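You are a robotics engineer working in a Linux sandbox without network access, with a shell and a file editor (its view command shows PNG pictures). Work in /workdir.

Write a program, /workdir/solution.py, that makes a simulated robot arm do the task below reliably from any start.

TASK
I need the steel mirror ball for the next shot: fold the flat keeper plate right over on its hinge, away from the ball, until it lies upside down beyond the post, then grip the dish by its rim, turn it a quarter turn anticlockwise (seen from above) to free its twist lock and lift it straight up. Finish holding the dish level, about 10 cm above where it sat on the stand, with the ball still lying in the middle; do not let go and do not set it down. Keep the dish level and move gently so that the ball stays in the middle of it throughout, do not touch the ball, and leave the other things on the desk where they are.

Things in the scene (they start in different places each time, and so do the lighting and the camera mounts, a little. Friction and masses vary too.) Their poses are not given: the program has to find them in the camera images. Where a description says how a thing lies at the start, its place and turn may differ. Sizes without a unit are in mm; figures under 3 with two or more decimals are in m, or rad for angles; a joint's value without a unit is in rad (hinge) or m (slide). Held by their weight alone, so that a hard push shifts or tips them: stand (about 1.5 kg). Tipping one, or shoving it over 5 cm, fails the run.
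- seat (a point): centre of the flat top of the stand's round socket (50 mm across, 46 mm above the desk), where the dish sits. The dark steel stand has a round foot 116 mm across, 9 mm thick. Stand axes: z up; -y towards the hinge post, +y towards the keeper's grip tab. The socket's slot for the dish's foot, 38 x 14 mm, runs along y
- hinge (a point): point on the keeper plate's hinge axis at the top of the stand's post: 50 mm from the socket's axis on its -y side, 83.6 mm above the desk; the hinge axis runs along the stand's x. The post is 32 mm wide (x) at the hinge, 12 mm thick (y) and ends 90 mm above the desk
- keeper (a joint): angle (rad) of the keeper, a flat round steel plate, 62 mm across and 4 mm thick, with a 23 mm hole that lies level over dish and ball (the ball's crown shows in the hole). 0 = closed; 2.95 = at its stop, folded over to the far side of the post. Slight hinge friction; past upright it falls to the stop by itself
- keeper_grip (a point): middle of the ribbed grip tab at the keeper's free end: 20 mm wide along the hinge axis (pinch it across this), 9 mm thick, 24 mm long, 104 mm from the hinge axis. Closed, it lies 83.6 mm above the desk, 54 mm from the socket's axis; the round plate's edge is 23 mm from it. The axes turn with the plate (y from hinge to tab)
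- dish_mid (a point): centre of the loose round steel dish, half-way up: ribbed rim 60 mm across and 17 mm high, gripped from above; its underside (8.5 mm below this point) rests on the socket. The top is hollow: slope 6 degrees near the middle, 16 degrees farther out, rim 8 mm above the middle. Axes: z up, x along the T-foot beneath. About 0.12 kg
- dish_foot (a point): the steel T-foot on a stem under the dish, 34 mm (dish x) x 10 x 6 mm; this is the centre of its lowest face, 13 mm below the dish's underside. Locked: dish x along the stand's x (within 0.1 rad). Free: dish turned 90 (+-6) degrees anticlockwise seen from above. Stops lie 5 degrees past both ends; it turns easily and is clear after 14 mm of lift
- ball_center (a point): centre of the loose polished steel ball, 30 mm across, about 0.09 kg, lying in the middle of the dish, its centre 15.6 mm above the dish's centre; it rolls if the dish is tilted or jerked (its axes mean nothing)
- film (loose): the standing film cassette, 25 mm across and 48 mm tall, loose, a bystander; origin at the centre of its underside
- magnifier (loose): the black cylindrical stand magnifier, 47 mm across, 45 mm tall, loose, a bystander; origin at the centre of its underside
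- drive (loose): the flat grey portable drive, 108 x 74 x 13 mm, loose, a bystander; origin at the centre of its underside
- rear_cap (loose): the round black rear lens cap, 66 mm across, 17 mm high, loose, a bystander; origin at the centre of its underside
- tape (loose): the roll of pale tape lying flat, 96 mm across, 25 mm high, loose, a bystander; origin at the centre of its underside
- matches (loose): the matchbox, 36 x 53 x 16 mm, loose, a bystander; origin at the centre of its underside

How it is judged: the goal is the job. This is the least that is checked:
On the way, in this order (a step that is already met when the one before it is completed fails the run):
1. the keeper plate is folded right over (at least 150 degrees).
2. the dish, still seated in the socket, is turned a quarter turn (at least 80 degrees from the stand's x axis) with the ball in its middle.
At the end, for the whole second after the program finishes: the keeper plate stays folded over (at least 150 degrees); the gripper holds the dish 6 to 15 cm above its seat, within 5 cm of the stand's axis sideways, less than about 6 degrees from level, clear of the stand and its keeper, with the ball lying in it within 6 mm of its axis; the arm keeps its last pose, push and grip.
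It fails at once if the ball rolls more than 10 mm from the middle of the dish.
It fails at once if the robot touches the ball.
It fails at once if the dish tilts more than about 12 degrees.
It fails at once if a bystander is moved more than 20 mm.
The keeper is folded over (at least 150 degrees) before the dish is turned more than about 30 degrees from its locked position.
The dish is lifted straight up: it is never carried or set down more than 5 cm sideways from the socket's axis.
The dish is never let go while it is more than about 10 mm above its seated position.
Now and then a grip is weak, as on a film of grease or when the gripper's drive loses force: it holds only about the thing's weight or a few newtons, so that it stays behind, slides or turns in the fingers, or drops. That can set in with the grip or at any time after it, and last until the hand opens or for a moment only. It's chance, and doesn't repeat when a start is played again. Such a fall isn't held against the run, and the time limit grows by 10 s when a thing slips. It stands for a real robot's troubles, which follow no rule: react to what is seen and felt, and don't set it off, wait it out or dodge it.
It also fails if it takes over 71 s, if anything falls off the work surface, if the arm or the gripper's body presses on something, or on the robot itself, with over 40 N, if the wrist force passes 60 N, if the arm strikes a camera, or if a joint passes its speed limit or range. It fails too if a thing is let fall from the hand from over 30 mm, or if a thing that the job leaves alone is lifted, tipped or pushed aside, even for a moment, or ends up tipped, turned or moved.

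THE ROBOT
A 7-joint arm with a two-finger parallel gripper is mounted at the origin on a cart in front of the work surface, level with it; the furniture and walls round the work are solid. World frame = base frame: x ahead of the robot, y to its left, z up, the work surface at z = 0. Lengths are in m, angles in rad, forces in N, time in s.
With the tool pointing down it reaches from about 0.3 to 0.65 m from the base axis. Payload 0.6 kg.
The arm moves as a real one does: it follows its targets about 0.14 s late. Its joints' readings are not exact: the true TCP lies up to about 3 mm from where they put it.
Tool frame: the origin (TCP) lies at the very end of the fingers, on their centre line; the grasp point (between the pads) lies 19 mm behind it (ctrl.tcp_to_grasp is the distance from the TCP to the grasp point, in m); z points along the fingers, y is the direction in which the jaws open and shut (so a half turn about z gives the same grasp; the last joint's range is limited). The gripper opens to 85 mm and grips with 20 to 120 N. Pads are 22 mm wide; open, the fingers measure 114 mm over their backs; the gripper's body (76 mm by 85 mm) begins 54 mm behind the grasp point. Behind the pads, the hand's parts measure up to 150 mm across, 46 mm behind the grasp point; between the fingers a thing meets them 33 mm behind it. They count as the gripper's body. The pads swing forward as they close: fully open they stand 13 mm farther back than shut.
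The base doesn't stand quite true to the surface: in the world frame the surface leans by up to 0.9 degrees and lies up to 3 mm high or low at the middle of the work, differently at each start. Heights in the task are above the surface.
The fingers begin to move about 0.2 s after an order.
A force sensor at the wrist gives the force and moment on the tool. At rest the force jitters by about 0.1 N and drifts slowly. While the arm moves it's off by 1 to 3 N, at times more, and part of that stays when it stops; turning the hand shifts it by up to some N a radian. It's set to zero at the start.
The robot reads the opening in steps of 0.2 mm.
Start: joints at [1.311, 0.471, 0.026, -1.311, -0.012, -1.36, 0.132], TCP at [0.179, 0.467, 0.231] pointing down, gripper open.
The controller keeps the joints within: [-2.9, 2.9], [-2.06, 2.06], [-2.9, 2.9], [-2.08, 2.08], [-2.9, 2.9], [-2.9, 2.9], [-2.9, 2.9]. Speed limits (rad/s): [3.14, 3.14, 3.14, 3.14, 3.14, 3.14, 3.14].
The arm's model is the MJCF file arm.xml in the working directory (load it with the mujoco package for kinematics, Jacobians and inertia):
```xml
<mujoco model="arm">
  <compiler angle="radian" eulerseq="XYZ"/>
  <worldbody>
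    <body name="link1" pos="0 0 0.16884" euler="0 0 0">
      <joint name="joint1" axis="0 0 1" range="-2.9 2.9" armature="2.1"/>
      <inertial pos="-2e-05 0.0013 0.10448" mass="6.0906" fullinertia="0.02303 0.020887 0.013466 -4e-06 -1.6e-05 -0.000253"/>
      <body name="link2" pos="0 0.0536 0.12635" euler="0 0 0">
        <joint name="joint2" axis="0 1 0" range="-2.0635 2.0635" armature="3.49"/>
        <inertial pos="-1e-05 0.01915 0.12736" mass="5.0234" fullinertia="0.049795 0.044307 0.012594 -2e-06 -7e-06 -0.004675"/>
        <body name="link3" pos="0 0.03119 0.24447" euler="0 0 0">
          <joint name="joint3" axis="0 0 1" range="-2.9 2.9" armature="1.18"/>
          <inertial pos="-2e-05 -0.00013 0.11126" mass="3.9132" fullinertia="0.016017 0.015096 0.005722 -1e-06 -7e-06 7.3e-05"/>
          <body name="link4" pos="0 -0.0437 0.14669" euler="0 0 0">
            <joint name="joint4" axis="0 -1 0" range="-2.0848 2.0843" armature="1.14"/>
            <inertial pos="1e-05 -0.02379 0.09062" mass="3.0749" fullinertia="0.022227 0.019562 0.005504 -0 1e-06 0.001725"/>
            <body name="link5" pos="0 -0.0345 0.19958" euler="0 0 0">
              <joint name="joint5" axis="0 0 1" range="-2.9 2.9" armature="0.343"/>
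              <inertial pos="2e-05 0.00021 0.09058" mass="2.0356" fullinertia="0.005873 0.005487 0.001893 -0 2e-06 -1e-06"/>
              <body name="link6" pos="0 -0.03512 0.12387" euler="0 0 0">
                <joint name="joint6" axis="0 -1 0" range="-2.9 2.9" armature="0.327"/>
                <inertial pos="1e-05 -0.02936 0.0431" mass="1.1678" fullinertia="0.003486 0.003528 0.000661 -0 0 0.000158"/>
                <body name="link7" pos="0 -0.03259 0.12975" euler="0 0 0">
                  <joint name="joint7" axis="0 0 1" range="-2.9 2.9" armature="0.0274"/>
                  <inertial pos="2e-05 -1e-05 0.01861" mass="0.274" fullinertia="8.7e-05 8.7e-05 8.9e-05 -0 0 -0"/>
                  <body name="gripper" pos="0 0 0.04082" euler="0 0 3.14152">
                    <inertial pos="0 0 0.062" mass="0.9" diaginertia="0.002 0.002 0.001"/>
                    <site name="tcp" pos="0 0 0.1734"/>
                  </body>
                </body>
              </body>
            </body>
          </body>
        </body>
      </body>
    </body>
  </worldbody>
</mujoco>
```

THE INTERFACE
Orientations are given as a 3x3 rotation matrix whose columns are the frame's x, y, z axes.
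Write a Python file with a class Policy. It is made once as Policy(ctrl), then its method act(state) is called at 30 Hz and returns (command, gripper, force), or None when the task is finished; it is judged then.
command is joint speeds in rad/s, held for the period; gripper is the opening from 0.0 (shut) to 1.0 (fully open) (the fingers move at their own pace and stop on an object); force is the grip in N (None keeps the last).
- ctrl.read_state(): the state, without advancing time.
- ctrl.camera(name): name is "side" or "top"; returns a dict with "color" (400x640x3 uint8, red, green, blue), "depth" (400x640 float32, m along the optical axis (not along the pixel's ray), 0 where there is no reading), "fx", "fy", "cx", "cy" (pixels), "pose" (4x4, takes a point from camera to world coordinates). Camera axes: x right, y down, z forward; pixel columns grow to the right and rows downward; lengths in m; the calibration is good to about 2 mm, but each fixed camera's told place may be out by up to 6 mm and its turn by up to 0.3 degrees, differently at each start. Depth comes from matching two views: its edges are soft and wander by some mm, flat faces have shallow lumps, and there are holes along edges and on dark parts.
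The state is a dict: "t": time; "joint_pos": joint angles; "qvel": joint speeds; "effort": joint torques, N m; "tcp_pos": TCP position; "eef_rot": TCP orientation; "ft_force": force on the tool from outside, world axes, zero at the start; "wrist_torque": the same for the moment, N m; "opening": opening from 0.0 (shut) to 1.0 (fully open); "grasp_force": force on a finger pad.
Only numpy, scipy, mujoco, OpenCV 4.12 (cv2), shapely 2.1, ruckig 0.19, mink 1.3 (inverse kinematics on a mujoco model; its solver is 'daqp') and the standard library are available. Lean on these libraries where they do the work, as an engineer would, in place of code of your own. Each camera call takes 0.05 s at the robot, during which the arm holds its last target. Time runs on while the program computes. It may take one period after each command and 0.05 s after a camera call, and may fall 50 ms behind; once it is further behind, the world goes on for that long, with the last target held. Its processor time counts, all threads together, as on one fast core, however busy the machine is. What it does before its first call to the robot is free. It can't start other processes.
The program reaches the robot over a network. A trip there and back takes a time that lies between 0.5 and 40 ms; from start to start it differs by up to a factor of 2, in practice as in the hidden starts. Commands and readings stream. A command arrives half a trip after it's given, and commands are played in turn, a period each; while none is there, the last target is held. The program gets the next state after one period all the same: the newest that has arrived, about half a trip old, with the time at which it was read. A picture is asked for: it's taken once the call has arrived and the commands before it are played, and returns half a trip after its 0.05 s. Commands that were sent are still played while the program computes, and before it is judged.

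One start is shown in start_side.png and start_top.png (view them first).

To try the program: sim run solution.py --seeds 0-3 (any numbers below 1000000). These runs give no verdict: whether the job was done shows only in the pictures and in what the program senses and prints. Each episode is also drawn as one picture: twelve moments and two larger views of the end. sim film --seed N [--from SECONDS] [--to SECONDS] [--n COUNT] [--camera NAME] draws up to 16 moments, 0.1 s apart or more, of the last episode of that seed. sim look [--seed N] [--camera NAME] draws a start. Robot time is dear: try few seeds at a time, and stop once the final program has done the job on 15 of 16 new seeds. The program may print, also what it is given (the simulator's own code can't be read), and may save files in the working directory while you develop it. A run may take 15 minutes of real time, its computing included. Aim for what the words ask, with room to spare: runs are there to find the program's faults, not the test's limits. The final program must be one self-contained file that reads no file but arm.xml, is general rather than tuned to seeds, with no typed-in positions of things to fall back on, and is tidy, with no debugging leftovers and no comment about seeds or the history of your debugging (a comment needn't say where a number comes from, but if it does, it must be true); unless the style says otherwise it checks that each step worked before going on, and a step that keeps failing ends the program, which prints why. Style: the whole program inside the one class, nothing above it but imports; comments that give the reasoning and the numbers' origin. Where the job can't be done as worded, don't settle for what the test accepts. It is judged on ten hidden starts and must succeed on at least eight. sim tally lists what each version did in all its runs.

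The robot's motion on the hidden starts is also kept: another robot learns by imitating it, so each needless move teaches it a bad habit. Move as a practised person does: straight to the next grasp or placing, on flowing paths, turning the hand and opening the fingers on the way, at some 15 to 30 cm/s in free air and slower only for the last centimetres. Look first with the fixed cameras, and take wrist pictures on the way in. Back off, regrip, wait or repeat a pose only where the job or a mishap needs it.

```bash
cd /workdir; ls -la; cat arm.xml | head -5; sim --help; nproc; python -c "import mujoco; print(mujoco.__version__)"
```

View /workdir/start_side.png

View /workdir/start_top.png

```text
total 692
drwxr-xr-x  3 agent agent   4096 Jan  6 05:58 .
drwxr-xr-x 23 root  root    4096 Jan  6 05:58 ..
-rw-r--r--  1 agent agent   2410 Jan  1  1970 arm.xml
drwxr-xr-x  2 agent agent   4096 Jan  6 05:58 pics
-rw-r--r--  1 agent agent 341176 Jan  1  1970 start_side.png
-rw-r--r--  1 agent agent 347264 Jan  1  1970 start_top.png
<mujoco model="arm">
  <compiler angle="radian" eulerseq="XYZ"/>
  <worldbody>
    <body name="link1" pos="0 0 0.16884" euler="0 0 0">
      <joint name="joint1" axis="0 0 1" range="-2.9 2.9" armature="2.1"/>
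usage: sim [-h] {run,look,film,tally} ...

positional arguments:
  {run,look,film,tally}

options:
  -h, --help            show this help message and exit
4
3.10.0
```

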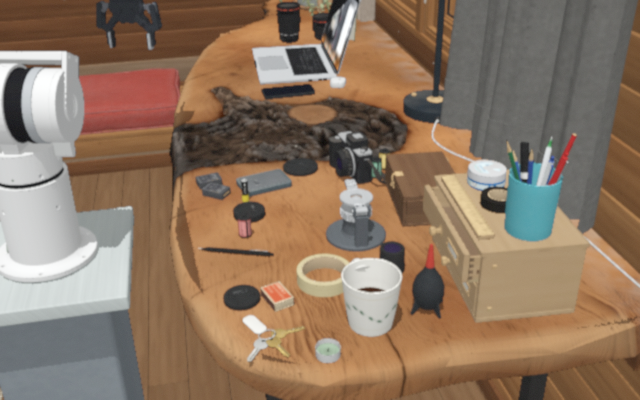

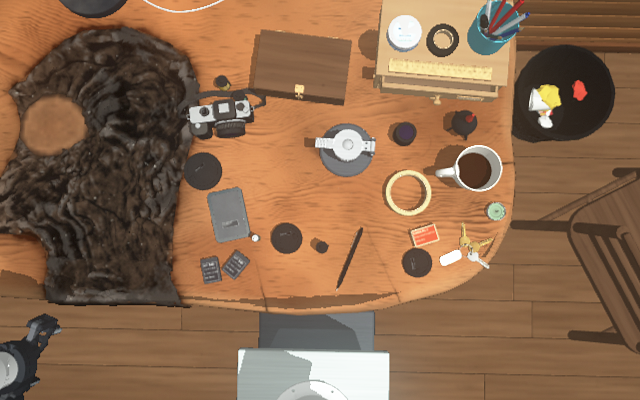

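```bash
cd /workdir; sim run --help; sim look --help; sim film --help; sim tally; ls pics
cat > grab.py <<'E'
import numpy as np, pickle, os, time
class Policy:
    def __init__(s, ctrl):
        s.c=ctrl
        print([a for a in dir(ctrl) if not a.startswith('_')], ctrl.tcp_to_grasp)
        d={'st':ctrl.read_state()}
        for n in ('top','side'):
            d[n]=[ctrl.camera(n) for i in range(3)]
        print(d['st']); print({k:v for k,v in d['top'][0].items() if k not in('color','depth')});print({k:v for k,v in d['side'][0].items() if k not in('color','depth')})
        os.makedirs('data',exist_ok=True)
        pickle.dump(d,open('data/g%d.pkl'%len(os.listdir('data')),'wb'))
    def act(s,st): return None
E
sim run grab.py --seeds 0-0; ls data
```

```text
usage: sim run [-h] [--seeds SEEDS] [--film] program

positional arguments:
  program

options:
  -h, --help     show this help message and exit
  --seeds SEEDS
  --film
usage: sim look [-h] [--seed SEED] [--camera CAMERA]

options:
  -h, --help       show this help message and exit
  --seed SEED
  --camera CAMERA
usage: sim film [-h] [--seed SEED] [--from START] [--to STOP] [--n N]
                [--camera CAMERA]

options:
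  -h, --help       show this help message and exit
  --seed SEED
  --from START
  --to STOP
  --n N
  --camera CAMERA
no runs yet
seed 0: ran (1.62 s)
  peaks (forces smoothed over 0.04 s; joint_speed as a share of its limit): {'wrist_N': 0.17, 'joint_speed': 0.0}
  printed:
    ['Unreachable', 'camera', 'read_state', 'tcp_to_grasp'] 0.0187
    {'t': 0.0, 'joint_pos': array([ 1.31104424,  0.47080871,  0.02796327, -1.31080219, -0.01063146,
           -1.36016158,  0.13190323]), 'qvel': array([ 0.00400873, -0.00042917,  0.003817  ,  0.00076269,  0.00167481,
            0.00137566,  0.00029604]), 'effort': array([-1.36223860e-01, -4.13771268e+01, -3.30656045e+00,  1.73476145e+01,
           -1.29797232e+00, -3.59921767e-02,  4.14942358e-03]), 'tcp_pos': array([0.17755623, 0.46745401, 0.23104818]), 'eef_rot': array([[ 3.56426106e-01,  9.34320863e-01, -2.22616761e-03],
           [ 9.34323465e-01, -3.56425855e-01,  5.22086685e-04],
           [-3.05667210e-04, -2.26604596e-03, -9.99997386e-01]]), 'ft_force': array([0., 0., 0.]), 'wrist_torque': array([-0.00235018, -0.00152018, -0.00353504]), 'grasp_force': 0.0, 'opening': 0.9998360655737705}
    {'fx': 664.3753945592459, 'fy': 664.3753945592459, 'cx': 321.7211934928017, 'cy': 196.88598156064177, 'pose': array([[ 0.00267347, -0.99630803,  0.08580892,  0.38433723],
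           [-0.99997448, -0.00209499,  0.00683073, -0.01310669],
           [-0.00662575, -0.08582499, -0.9962882 ,  1.39103732],
           [ 0.        ,  0.        ,  0.        ,  1.        ]])}
    {'fx': 704.7776494172851, 'fy': 704.7776494172851, 'cx': 313.6819841904864, 'cy': 192.19486263734137, 'pose': array([[ 0.9808894 , -0.11094343,  0.159836  ,  0.26973295],
           [-0.19322236, -0.45906521,  0.86713566, -1.16409386],
           [-0.02282785, -0.88144806, -0.47172895,  0.69966642],
           [ 0.        ,  0.        ,  0.        ,  1.        ]])}
1 run
g0.pkl
```

```bash
cd /workdir; sed -i 's/^        print(.*//' grab.py; for s in 1 2 3 4 5 6 7; do sim run grab.py --seeds $s-$s | head -1; done; ls data pics
cat > v.py <<'E'
import pickle,cv2,numpy as np,glob
rows=[]
for i in range(8):
    d=pickle.load(open(f'data/g{i}.pkl','rb'))
    rows.append(np.hstack([d['top'][0]['color'],d['side'][0]['color']]))
cv2.imwrite('a.png',np.vstack(rows[:4])[:,:,::-1]);cv2.imwrite('b.png',np.vstack(rows[4:])[:,:,::-1])
E
python v.py
```

View /workdir/a.png

View /workdir/b.png

```text
seed 1: ran (1.62 s)
seed 2: ran (1.62 s)
seed 3: ran (1.62 s)
seed 4: ran (1.62 s)
seed 5: ran (1.62 s)
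seed 6: ran (1.62 s)
seed 7: ran (1.62 s)
data:
g0.pkl
g1.pkl
g2.pkl
g3.pkl
g4.pkl
g5.pkl
g6.pkl
g7.pkl

pics:
```

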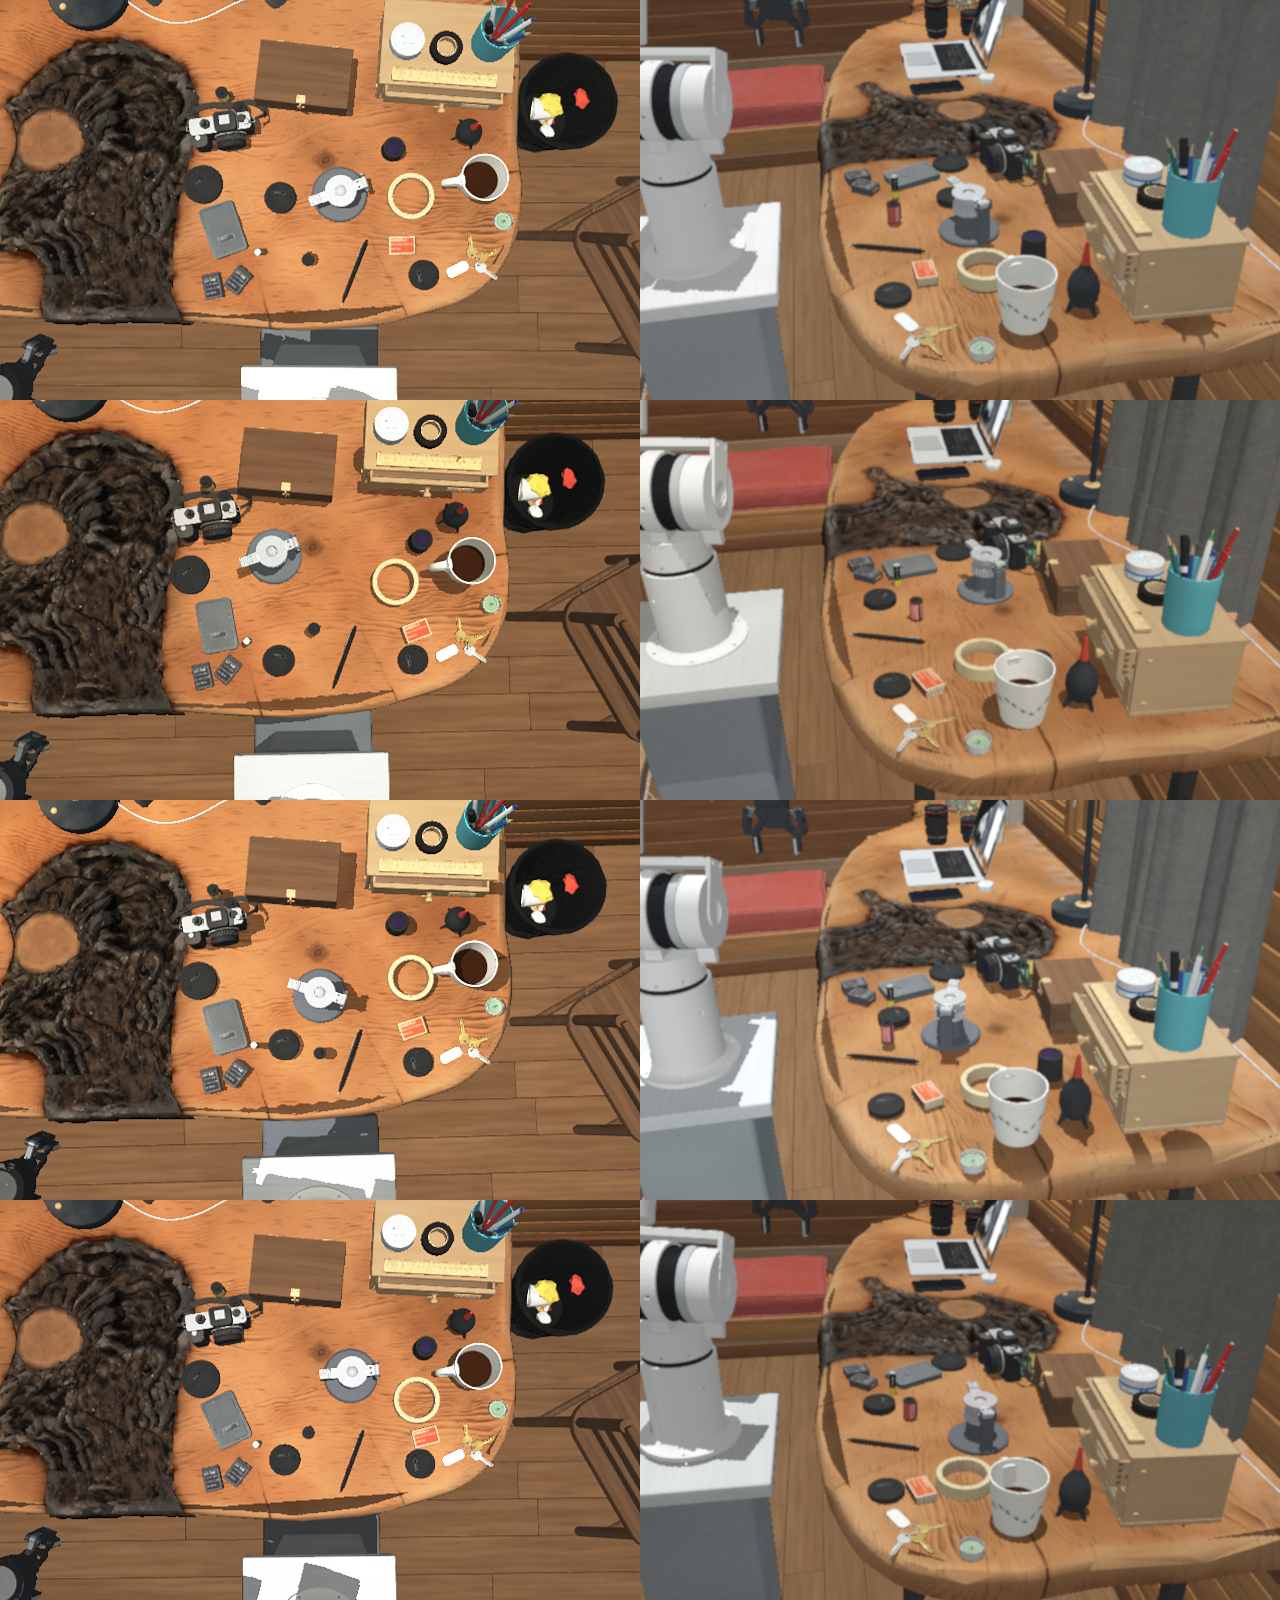

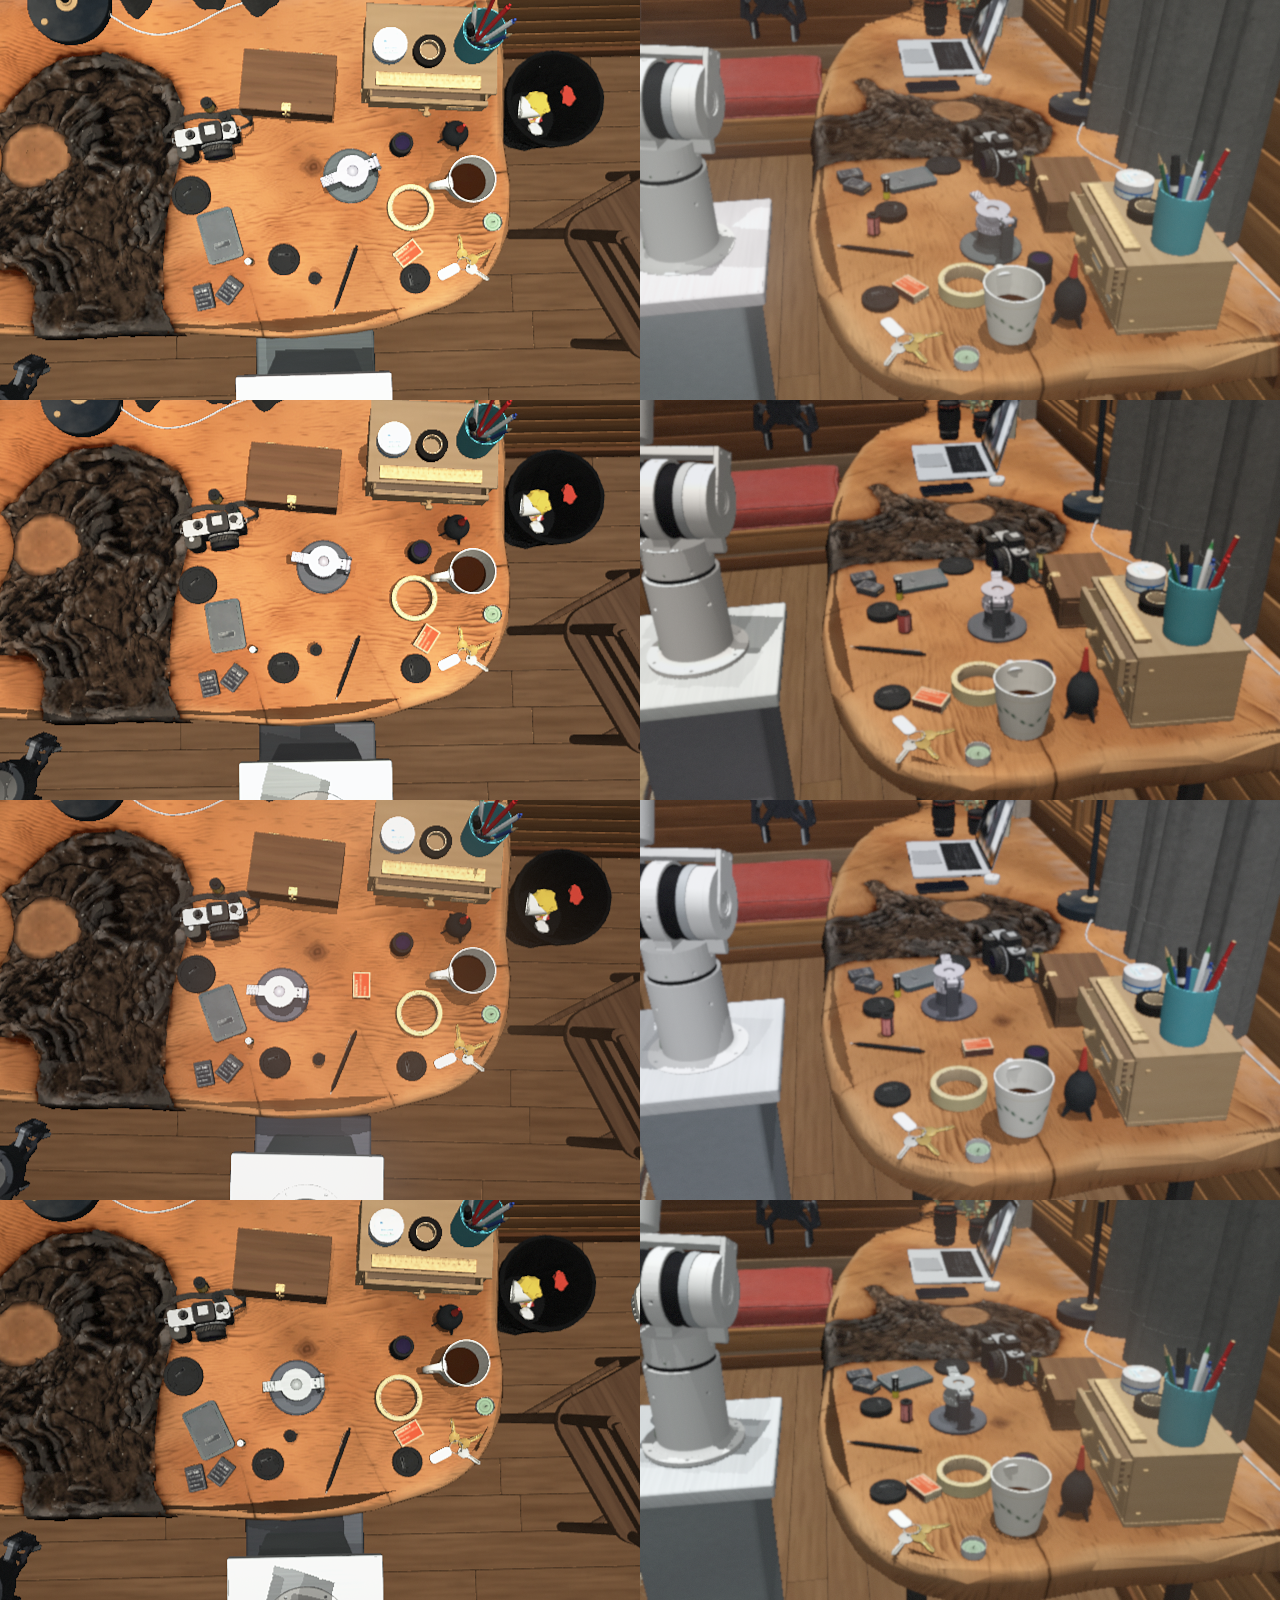

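```bash
cd /workdir; cat > v2.py <<'E'
import pickle,cv2,numpy as np,glob
ct=[(340,190),(272,151),(320,192),(352,171),(352,171),(324,160),(279,190),(297,185)]
cs=[(330,212),(346,172),(311,215),(339,215),(352,225),(357,207),(309,190),(318,205)]
def cloud(c):
    v,u=np.mgrid[:400,:640];z=c['depth']
    P=np.stack([(u-c['cx'])/c['fx']*z,(v-c['cy'])/c['fy']*z,z],-1)
    return P@c['pose'][:3,:3].T+c['pose'][:3,3]
rows=[]
for i in range(8):
    d=pickle.load(open(f'data/g{i}.pkl','rb'))
    r=[]
    for n,cc in(('top',ct),('side',cs)):
        c=d[n][0];u,v=cc[i];s=np.s_[v-42:v+42,u-42:u+42]
        z=cloud(c)[...,2]
        h=cv2.applyColorMap(np.clip((z+.01)/.11*255,0,255).astype('u1'),cv2.COLORMAP_TURBO);h[c['depth']==0]=0
        r+=[cv2.resize(x,None,fx=5,fy=5,interpolation=cv2.INTER_NEAREST) for x in(c['color'][s][...,::-1],h[s])]
    rows.append(np.hstack(r))
    a,b=d['top'][0],d['top'][1]
    m=(a['depth']>0)&(b['depth']>0)
    print(np.std((a['depth']-b['depth'])[m]),np.median(abs(a['depth']-b['depth'])[m]),np.std(a['color'].astype(float)-b['color']),a['pose'][:3,3],a['fx'],a['cx'],a['cy'],d['side'][0]['pose'][:3,3], d['st']['joint_pos'].round(3))
cv2.imwrite('a.png',np.vstack(rows[:4]));cv2.imwrite('b.png',np.vstack(rows[4:]))
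E
python v2.py
```

View /workdir/a.png

View /workdir/b.png

```text
0.0071079284 0.003730297 0.9444050844454449 [ 0.38433723 -0.01310669  1.39103732] 664.3753945592459 321.7211934928017 196.88598156064177 [ 0.26973295 -1.16409386  0.69966642] [ 1.311  0.471  0.028 -1.311 -0.011 -1.36   0.132]
0.007601118 0.0038177967 1.009579752798497 [ 0.40094506 -0.01104692  1.38478518] 664.3753945592459 321.7211934928017 196.88598156064177 [ 0.2962233  -1.15261958  0.73288664] [ 1.311  0.481  0.028 -1.311 -0.011 -1.36   0.132]
0.007620131 0.003911853 0.9925067055117762 [ 0.36629706 -0.03440521  1.41163385] 664.3753945592459 321.7211934928017 196.88598156064177 [ 0.29031714 -1.16574717  0.71174035] [ 1.311  0.471  0.028 -1.311 -0.011 -1.36   0.132]
0.007480627 0.003893137 1.005642295669386 [ 0.364345   -0.02620461  1.40348886] 664.3753945592459 321.7211934928017 196.88598156064177 [ 0.25851056 -1.16382086  0.71082738] [ 1.311  0.482  0.028 -1.311 -0.011 -1.36   0.132]
0.0075207134 0.0038232803 0.9418348596070312 [ 0.3981184  -0.01032034  1.38414642] 664.3753945592459 321.7211934928017 196.88598156064177 [ 0.28263292 -1.15000563  0.73802914] [ 1.311  0.471  0.028 -1.311 -0.011 -1.36   0.132]
0.007817074 0.0039391518 1.1052093868107498 [ 0.36075606 -0.03196581  1.40948538] 664.3753945592459 321.7211934928017 196.88598156064177 [ 0.2982842  -1.17253466  0.69991464] [ 1.311  0.482  0.028 -1.319 -0.011 -1.36   0.132]
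0.0076416614 0.0039593577 0.9805843016437397 [ 0.38325083 -0.03620303  1.41481612] 664.3753945592459 321.7211934928017 196.88598156064177 [ 0.2802306  -1.1651829   0.73235642] [ 1.311  0.471  0.028 -1.311 -0.011 -1.36   0.132]
0.008504739 0.003830433 1.0588108632642543 [ 0.37536574 -0.02007876  1.38122049] 664.3753945592459 321.7211934928017 196.88598156064177 [ 0.26647052 -1.18568158  0.68645021] [ 1.311  0.482  0.028 -1.311 -0.011 -1.36   0.132]
```

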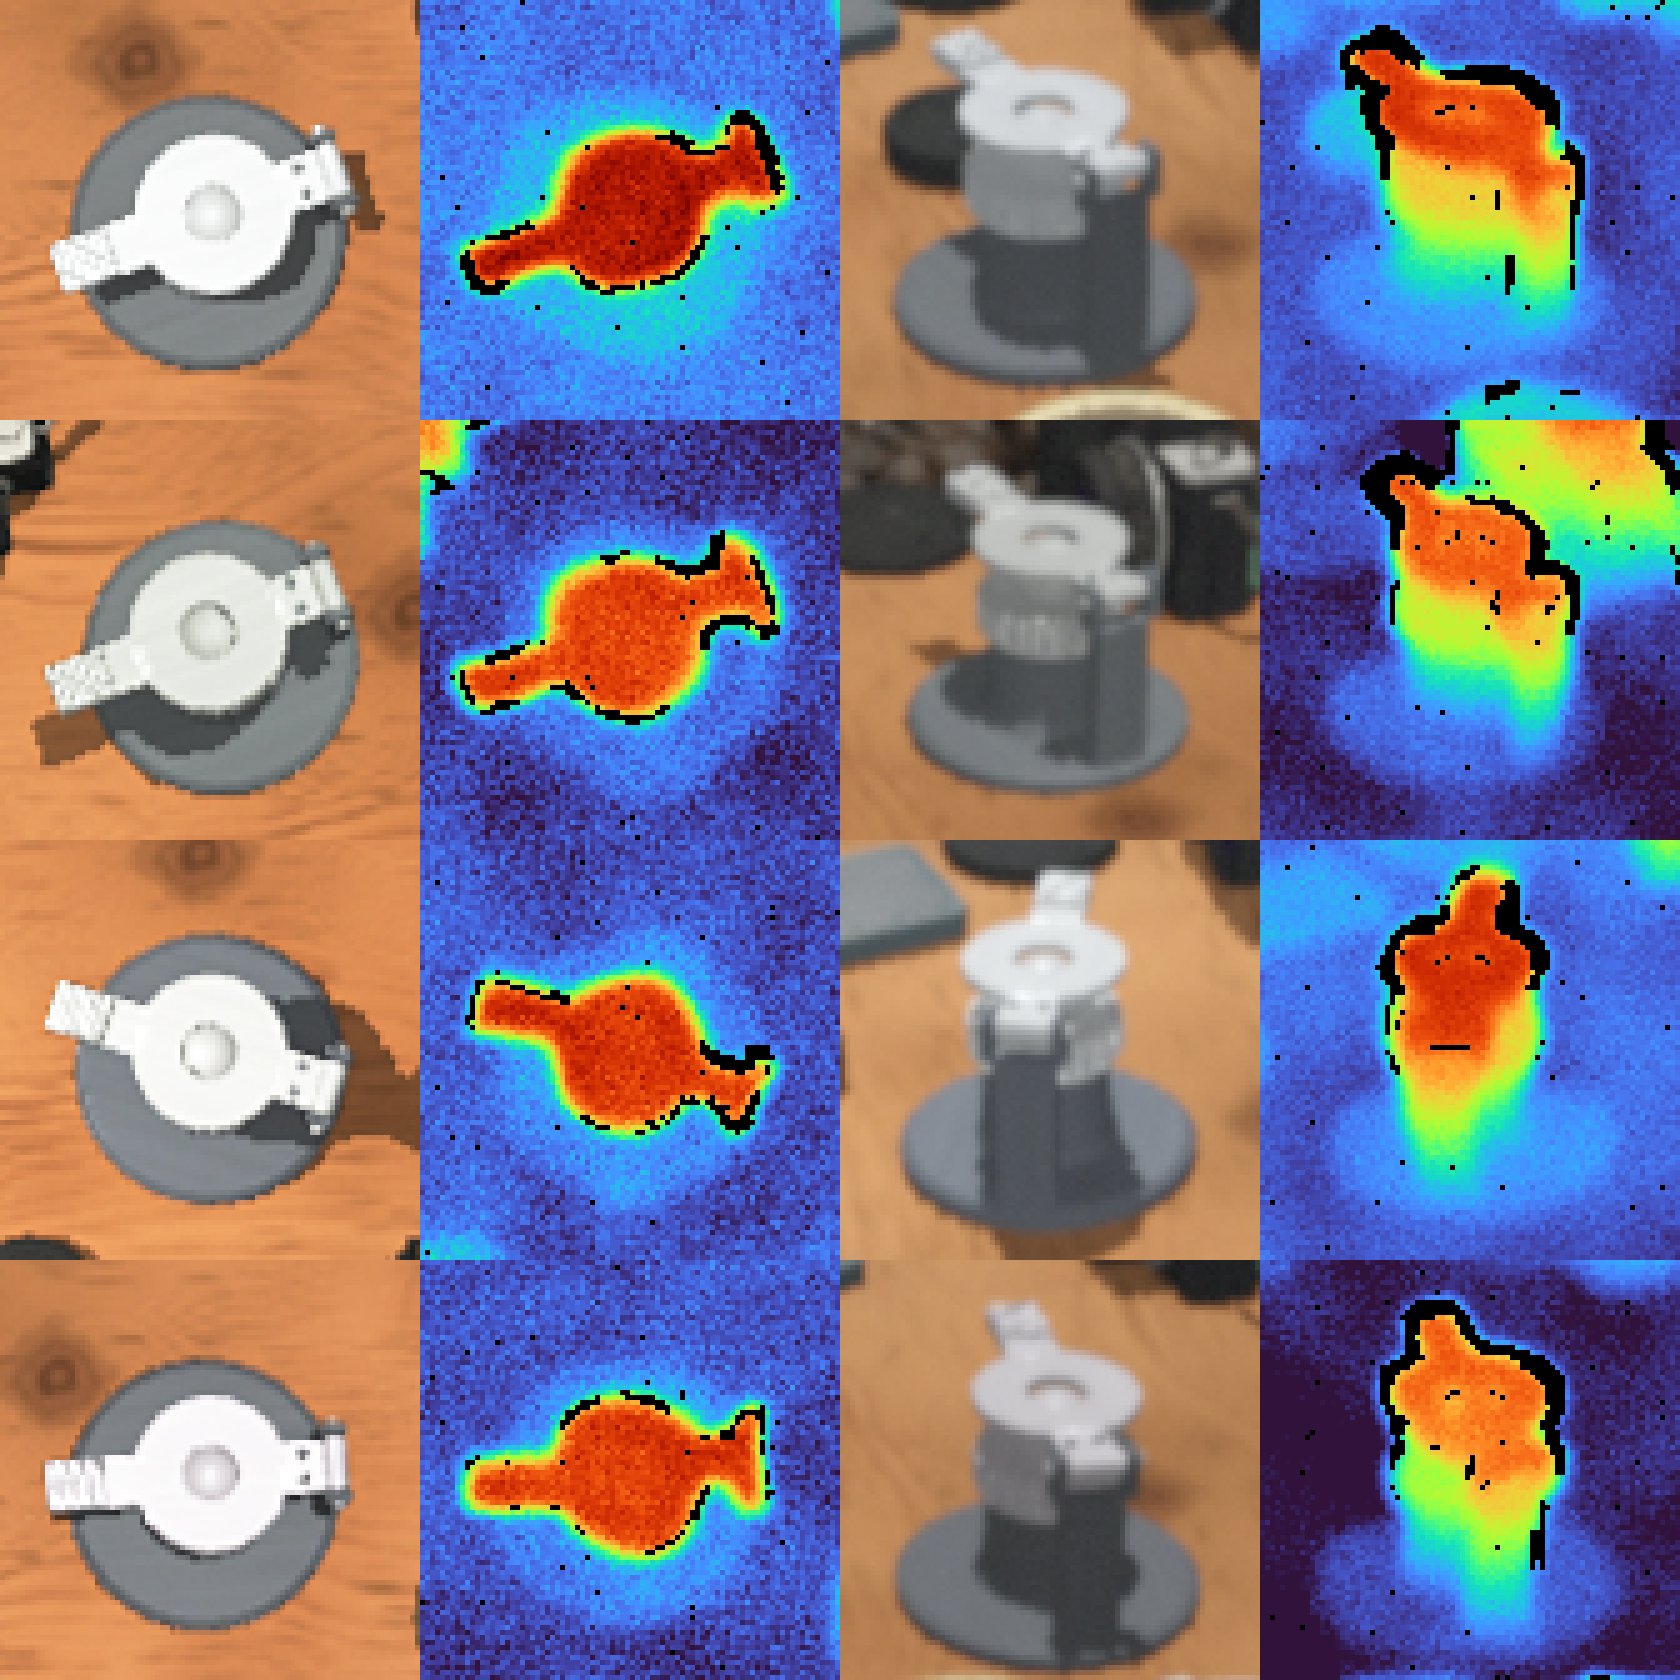

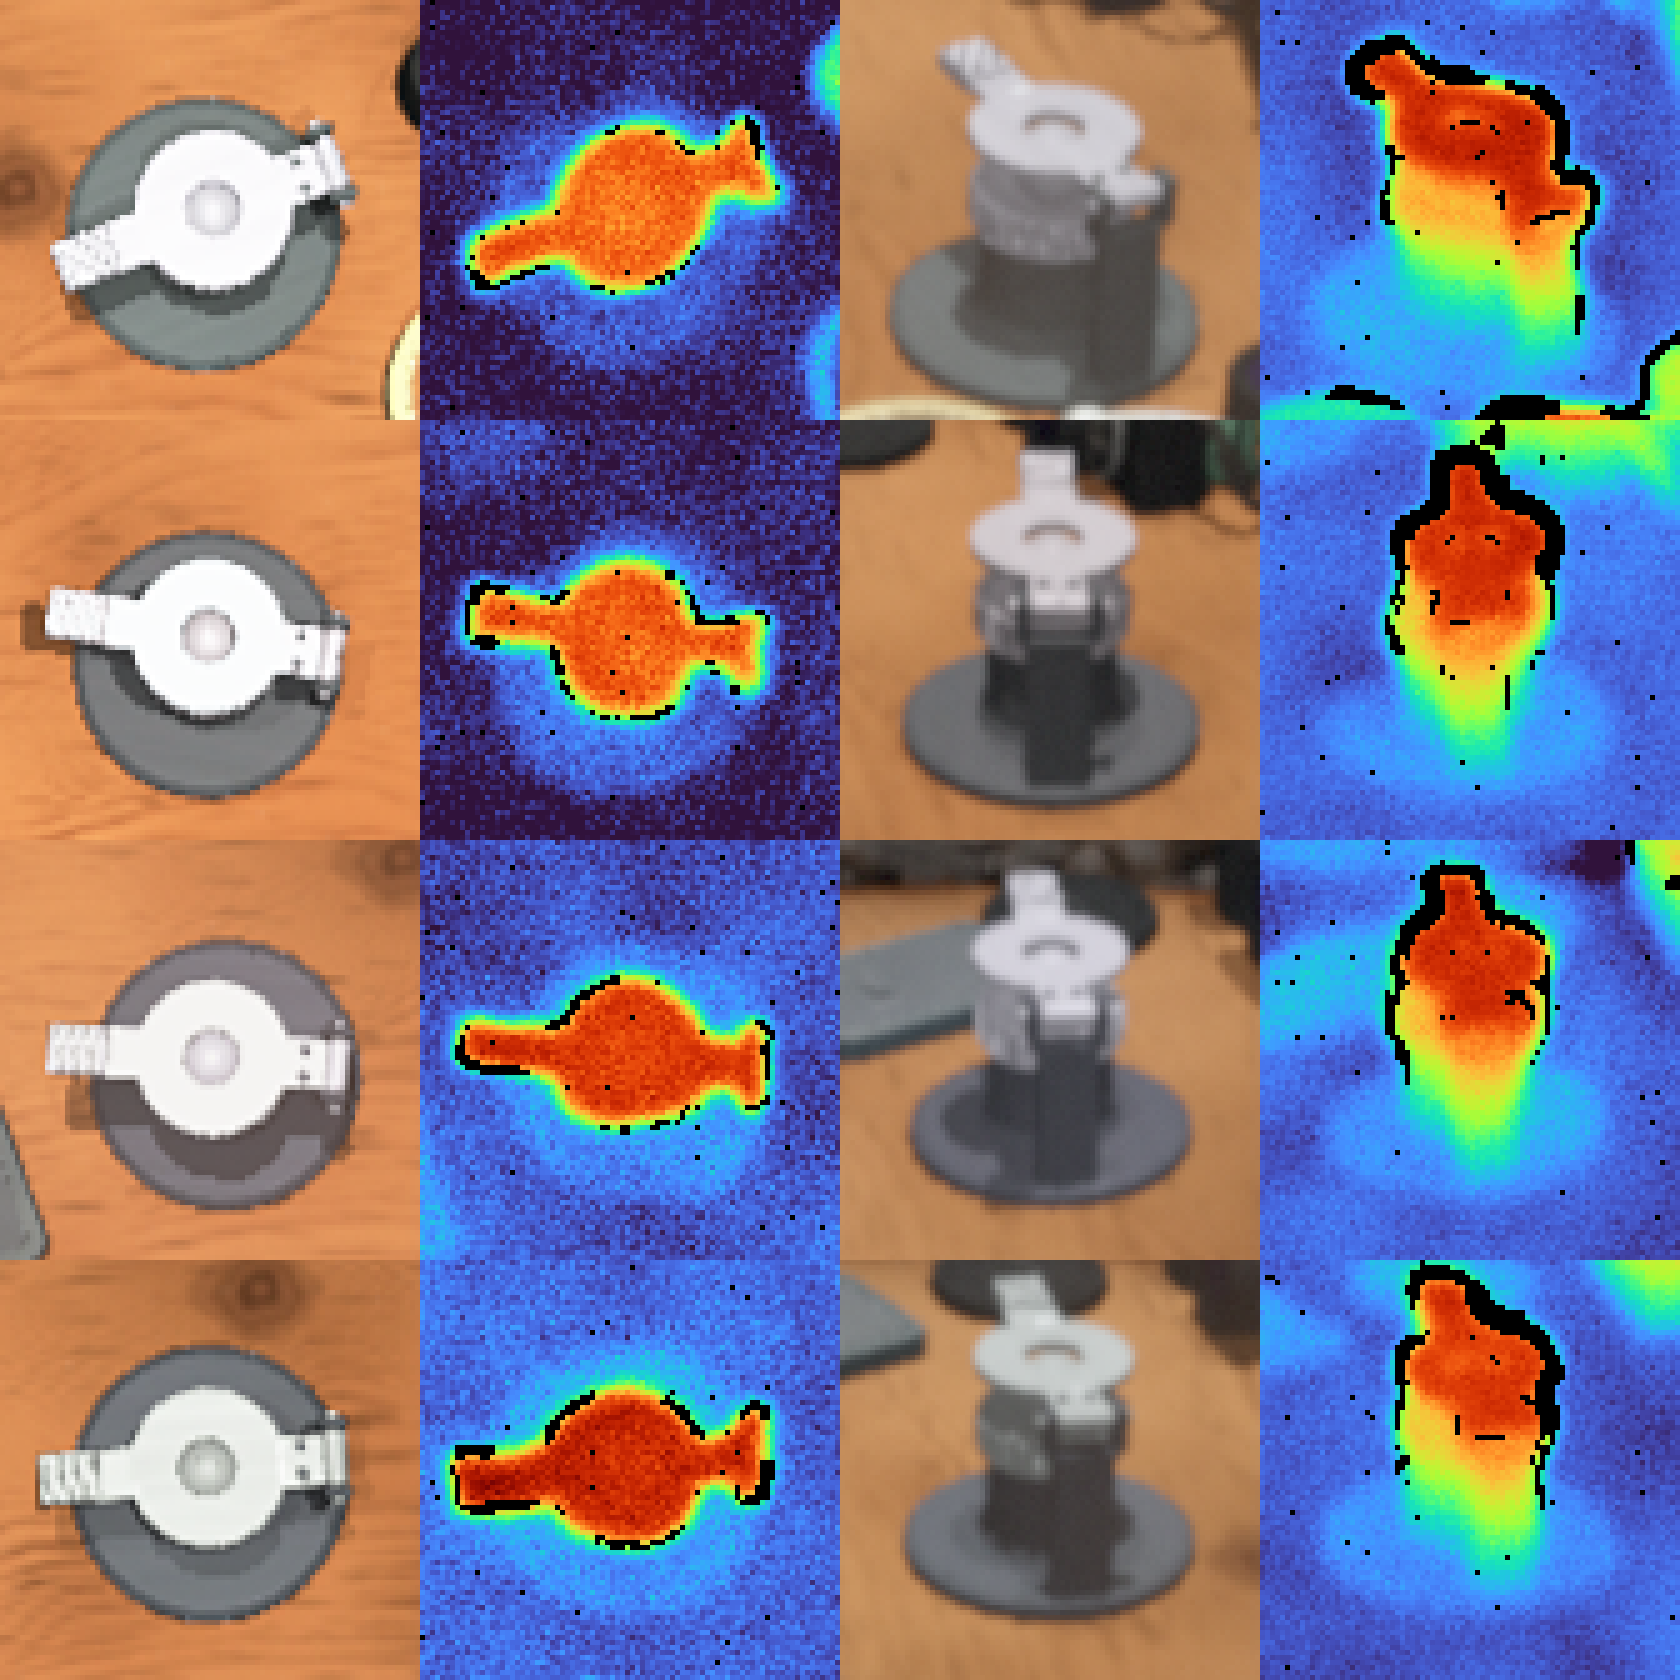

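```bash
cd /workdir; cat > per.py <<'E'
import pickle,cv2,numpy as np,time
from scipy import ndimage, optimize
def cloud(c):
    v,u=np.mgrid[:400,:640];z=c['depth']
    P=np.stack([(u-c['cx'])/c['fx']*z,(v-c['cy'])/c['fy']*z,z],-1)
    return P@c['pose'][:3,:3].T+c['pose'][:3,3]
def proj(c,P):
    L=(P-c['pose'][:3,3])@c['pose'][:3,:3]
    return L[...,:2]/L[...,2:]*[c['fx'],c['fy']]+[c['cx'],c['cy']]
def Rz(a): return np.array([[np.cos(a),-np.sin(a),0],[np.sin(a),np.cos(a),0],[0,0,1]])
def samp(im,uv): return ndimage.map_coordinates(im,[uv[...,1],uv[...,0]],order=1,mode='nearest')
for i in range(8):
    d=pickle.load(open(f'data/g{i}.pkl','rb'));c=d['top'][0]
    t=time.time()
    s=.002
    X,Y=np.meshgrid(np.arange(.25,.72,s),np.arange(-.35,.35,s),indexing='ij')
    uv=proj(c,np.stack([X,Y,X*0+.0856],-1)).astype('f4')
    z=cloud(c)[...,2]
    hit=((abs(z-.0856)<.025)&(c['depth']>0)).astype('f4')
    H=cv2.remap(hit,uv,None,cv2.INTER_LINEAR)
    x,y=np.meshgrid(*[np.arange(-40,41)*s]*2,indexing='ij')
    best=(-1,)
    for a in np.radians(np.arange(0,360,10)):
        lx=x*np.cos(a)+y*np.sin(a);ly=-x*np.sin(a)+y*np.cos(a)
        T=((np.hypot(x,y)<.031)|((abs(lx)<.009)&(ly>-.05)&(ly<.066))|((abs(lx)<.016)&(abs(ly+.05)<.006))).astype('f4')
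        r=cv2.matchTemplate(H,T,cv2.TM_CCOEFF_NORMED);k=np.unravel_index(r.argmax(),r.shape)
        if r[k]>best[0]:best=(r[k],X[k[0]+40,0],Y[0,k[1]+40],a)
    print(i,np.round(best,3),time.time()-t)
    # rectified view
    rows=[]
    for n in('top','side'):
        c=d[n][0]
        g=np.arange(-80,80,.33)*1e-3;x,y=np.meshgrid(g,-g)
        P=np.stack([x,y,x*0+.0856],-1)@Rz(best[3]).T+[best[1],best[2],0]
        rows.append(cv2.remap(c['color'],proj(c,P).astype('f4'),None,cv2.INTER_CUBIC))
    globals().setdefault('A',[]).append(np.vstack(rows))
cv2.imwrite('a.png',np.hstack(A[:4])[...,::-1])
E
python per.py
cat > k.py <<'E'
import mujoco,mink,numpy as np
from scipy.spatial.transform import Rotation as R
m=mujoco.MjModel.from_xml_path('arm.xml');q0=np.array([1.311,0.471,0.026,-1.311,-0.012,-1.36,0.132])
cf=mink.Configuration(m);T=mink.FrameTask('tcp','site',1,.3);P=mink.PostureTask(m,cost=np.array([0,0,.02,0,0,0,0])+1e-3)
for p in([.42,.1,.08],[.53,.15,.08],[.42,-.2,.1],[.45,0,.19]):
 for yaw,tilt in((0,0),(.45,.6),(-.45,.6),(0,-.3),(-1.2,0),(1.3,0)):
  cf.update(q0);P.set_target(q0)
  Rm=R.from_euler('z',yaw).as_matrix()@R.from_euler('x',-tilt).as_matrix()@np.array([[0,1,0],[1,0,0],[0,0,-1.]])
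  T.set_target(mink.SE3.from_rotation_and_translation(mink.SO3.from_matrix(Rm),np.array(p)))
  for i in range(200): cf.integrate_inplace(mink.solve_ik(cf,[T,P],1,'daqp',damping=1e-3)*.3,1)
  print(p,yaw,tilt,cf.q.round(2),np.abs(T.compute_error(cf)).max().round(4))
E
python k.py
```

View /workdir/a.png

```text
0 [ 0.954  0.512 -0.04   0.349] 0.2603292465209961
1 [0.928 0.556 0.078 0.349] 0.2229444980621338
2 [ 0.918  0.492 -0.012  5.934] 0.180037260055542
3 [ 0.906  0.526 -0.076  0.175] 0.15144944190979004
4 [ 0.925  0.554 -0.084  0.349] 0.1345224380493164
5 [ 0.891  0.558 -0.024  6.109] 0.14400219917297363
6 [0.912 0.486 0.062 0.   ] 0.1802680492401123
7 [0.917 0.498 0.012 0.   ] 0.19043660163879395
[0.42, 0.1, 0.08] 0 0 [ 0.36  0.49  0.03 -1.81 -0.02 -0.84 -1.18] 0.0
[0.42, 0.1, 0.08] 0.45 0.6 [ 0.77  0.6   0.02 -1.99 -0.75 -0.93 -0.66] 0.0
[0.42, 0.1, 0.08] -0.45 0.6 [ 0.59  0.87  0.03 -1.34 -0.3  -1.47 -0.4 ] 0.0
[0.42, 0.1, 0.08] 0 -0.3 [ 0.11  0.49  0.03 -1.79  0.38 -0.86 -1.69] 0.0
[0.42, 0.1, 0.08] -1.2 0 [ 0.36  0.49  0.02 -1.81 -0.02 -0.84  0.02] 0.0
[0.42, 0.1, 0.08] 1.3 0 [ 0.36  0.49  0.03 -1.81 -0.02 -0.84 -2.48] 0.0001
[0.53, 0.15, 0.08] 0 0 [ 0.37  0.74  0.03 -1.35 -0.02 -1.06 -1.17] 0.0
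[0.53, 0.15, 0.08] 0.45 0.6 [ 0.7   0.82  0.03 -1.52 -0.68 -1.09 -0.89] 0.0
[0.53, 0.15, 0.08] -0.45 0.6 [ 0.56  1.25  0.03 -0.54 -0.34 -1.86 -0.55] 0.0
[0.53, 0.15, 0.08] 0 -0.3 [ 0.18  0.72  0.03 -1.37  0.33 -1.02 -1.54] 0.0
[0.53, 0.15, 0.08] -1.2 0 [ 0.37  0.74  0.02 -1.35 -0.02 -1.06  0.03] 0.0
[0.53, 0.15, 0.08] 1.3 0 [ 0.37  0.74  0.03 -1.35 -0.02 -1.06 -2.47] 0.0
[0.42, -0.2, 0.1] 0 0 [-0.33  0.52  0.03 -1.67 -0.02 -0.95 -1.87] 0.0
[0.42, -0.2, 0.1] 0.45 0.6 [ 0.61  0.79 -0.74 -2.08 -0.3  -0.2  -1.63] 0.006
[0.42, -0.2, 0.1] -0.45 0.6 [ 0.03  0.7   0.02 -1.69 -0.59 -1.15 -0.71] 0.0
[0.42, -0.2, 0.1] 0 -0.3 [-0.53  0.66  0.03 -1.43  0.26 -1.22 -2.19] 0.0
[0.42, -0.2, 0.1] -1.2 0 [-0.33  0.52  0.02 -1.67 -0.01 -0.95 -0.67] 0.0
[0.42, -0.2, 0.1] 1.3 0 [-0.72  0.43  0.55 -1.85 -0.28 -0.94 -2.9 ] 0.0087
[0.45, 0, 0.19] 0 0 [ 0.12  0.38  0.02 -1.59 -0.01 -1.18 -1.43] 0.0
[0.45, 0, 0.19] 0.45 0.6 [ 0.54  0.35  0.02 -1.97 -0.72 -1.03 -1.01] 0.0
[0.45, 0, 0.19] -0.45 0.6 [ 0.4   0.71  0.03 -1.31 -0.39 -1.61 -0.61] 0.0
[0.45, 0, 0.19] 0 -0.3 [-0.11  0.42  0.03 -1.51  0.3  -1.26 -1.76] 0.0
[0.45, 0, 0.19] -1.2 0 [ 0.12  0.38  0.02 -1.59 -0.01 -1.18 -0.23] 0.0
[0.45, 0, 0.19] 1.3 0 [ 0.12  0.38  0.03 -1.59 -0.01 -1.18 -2.73] 0.0
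```

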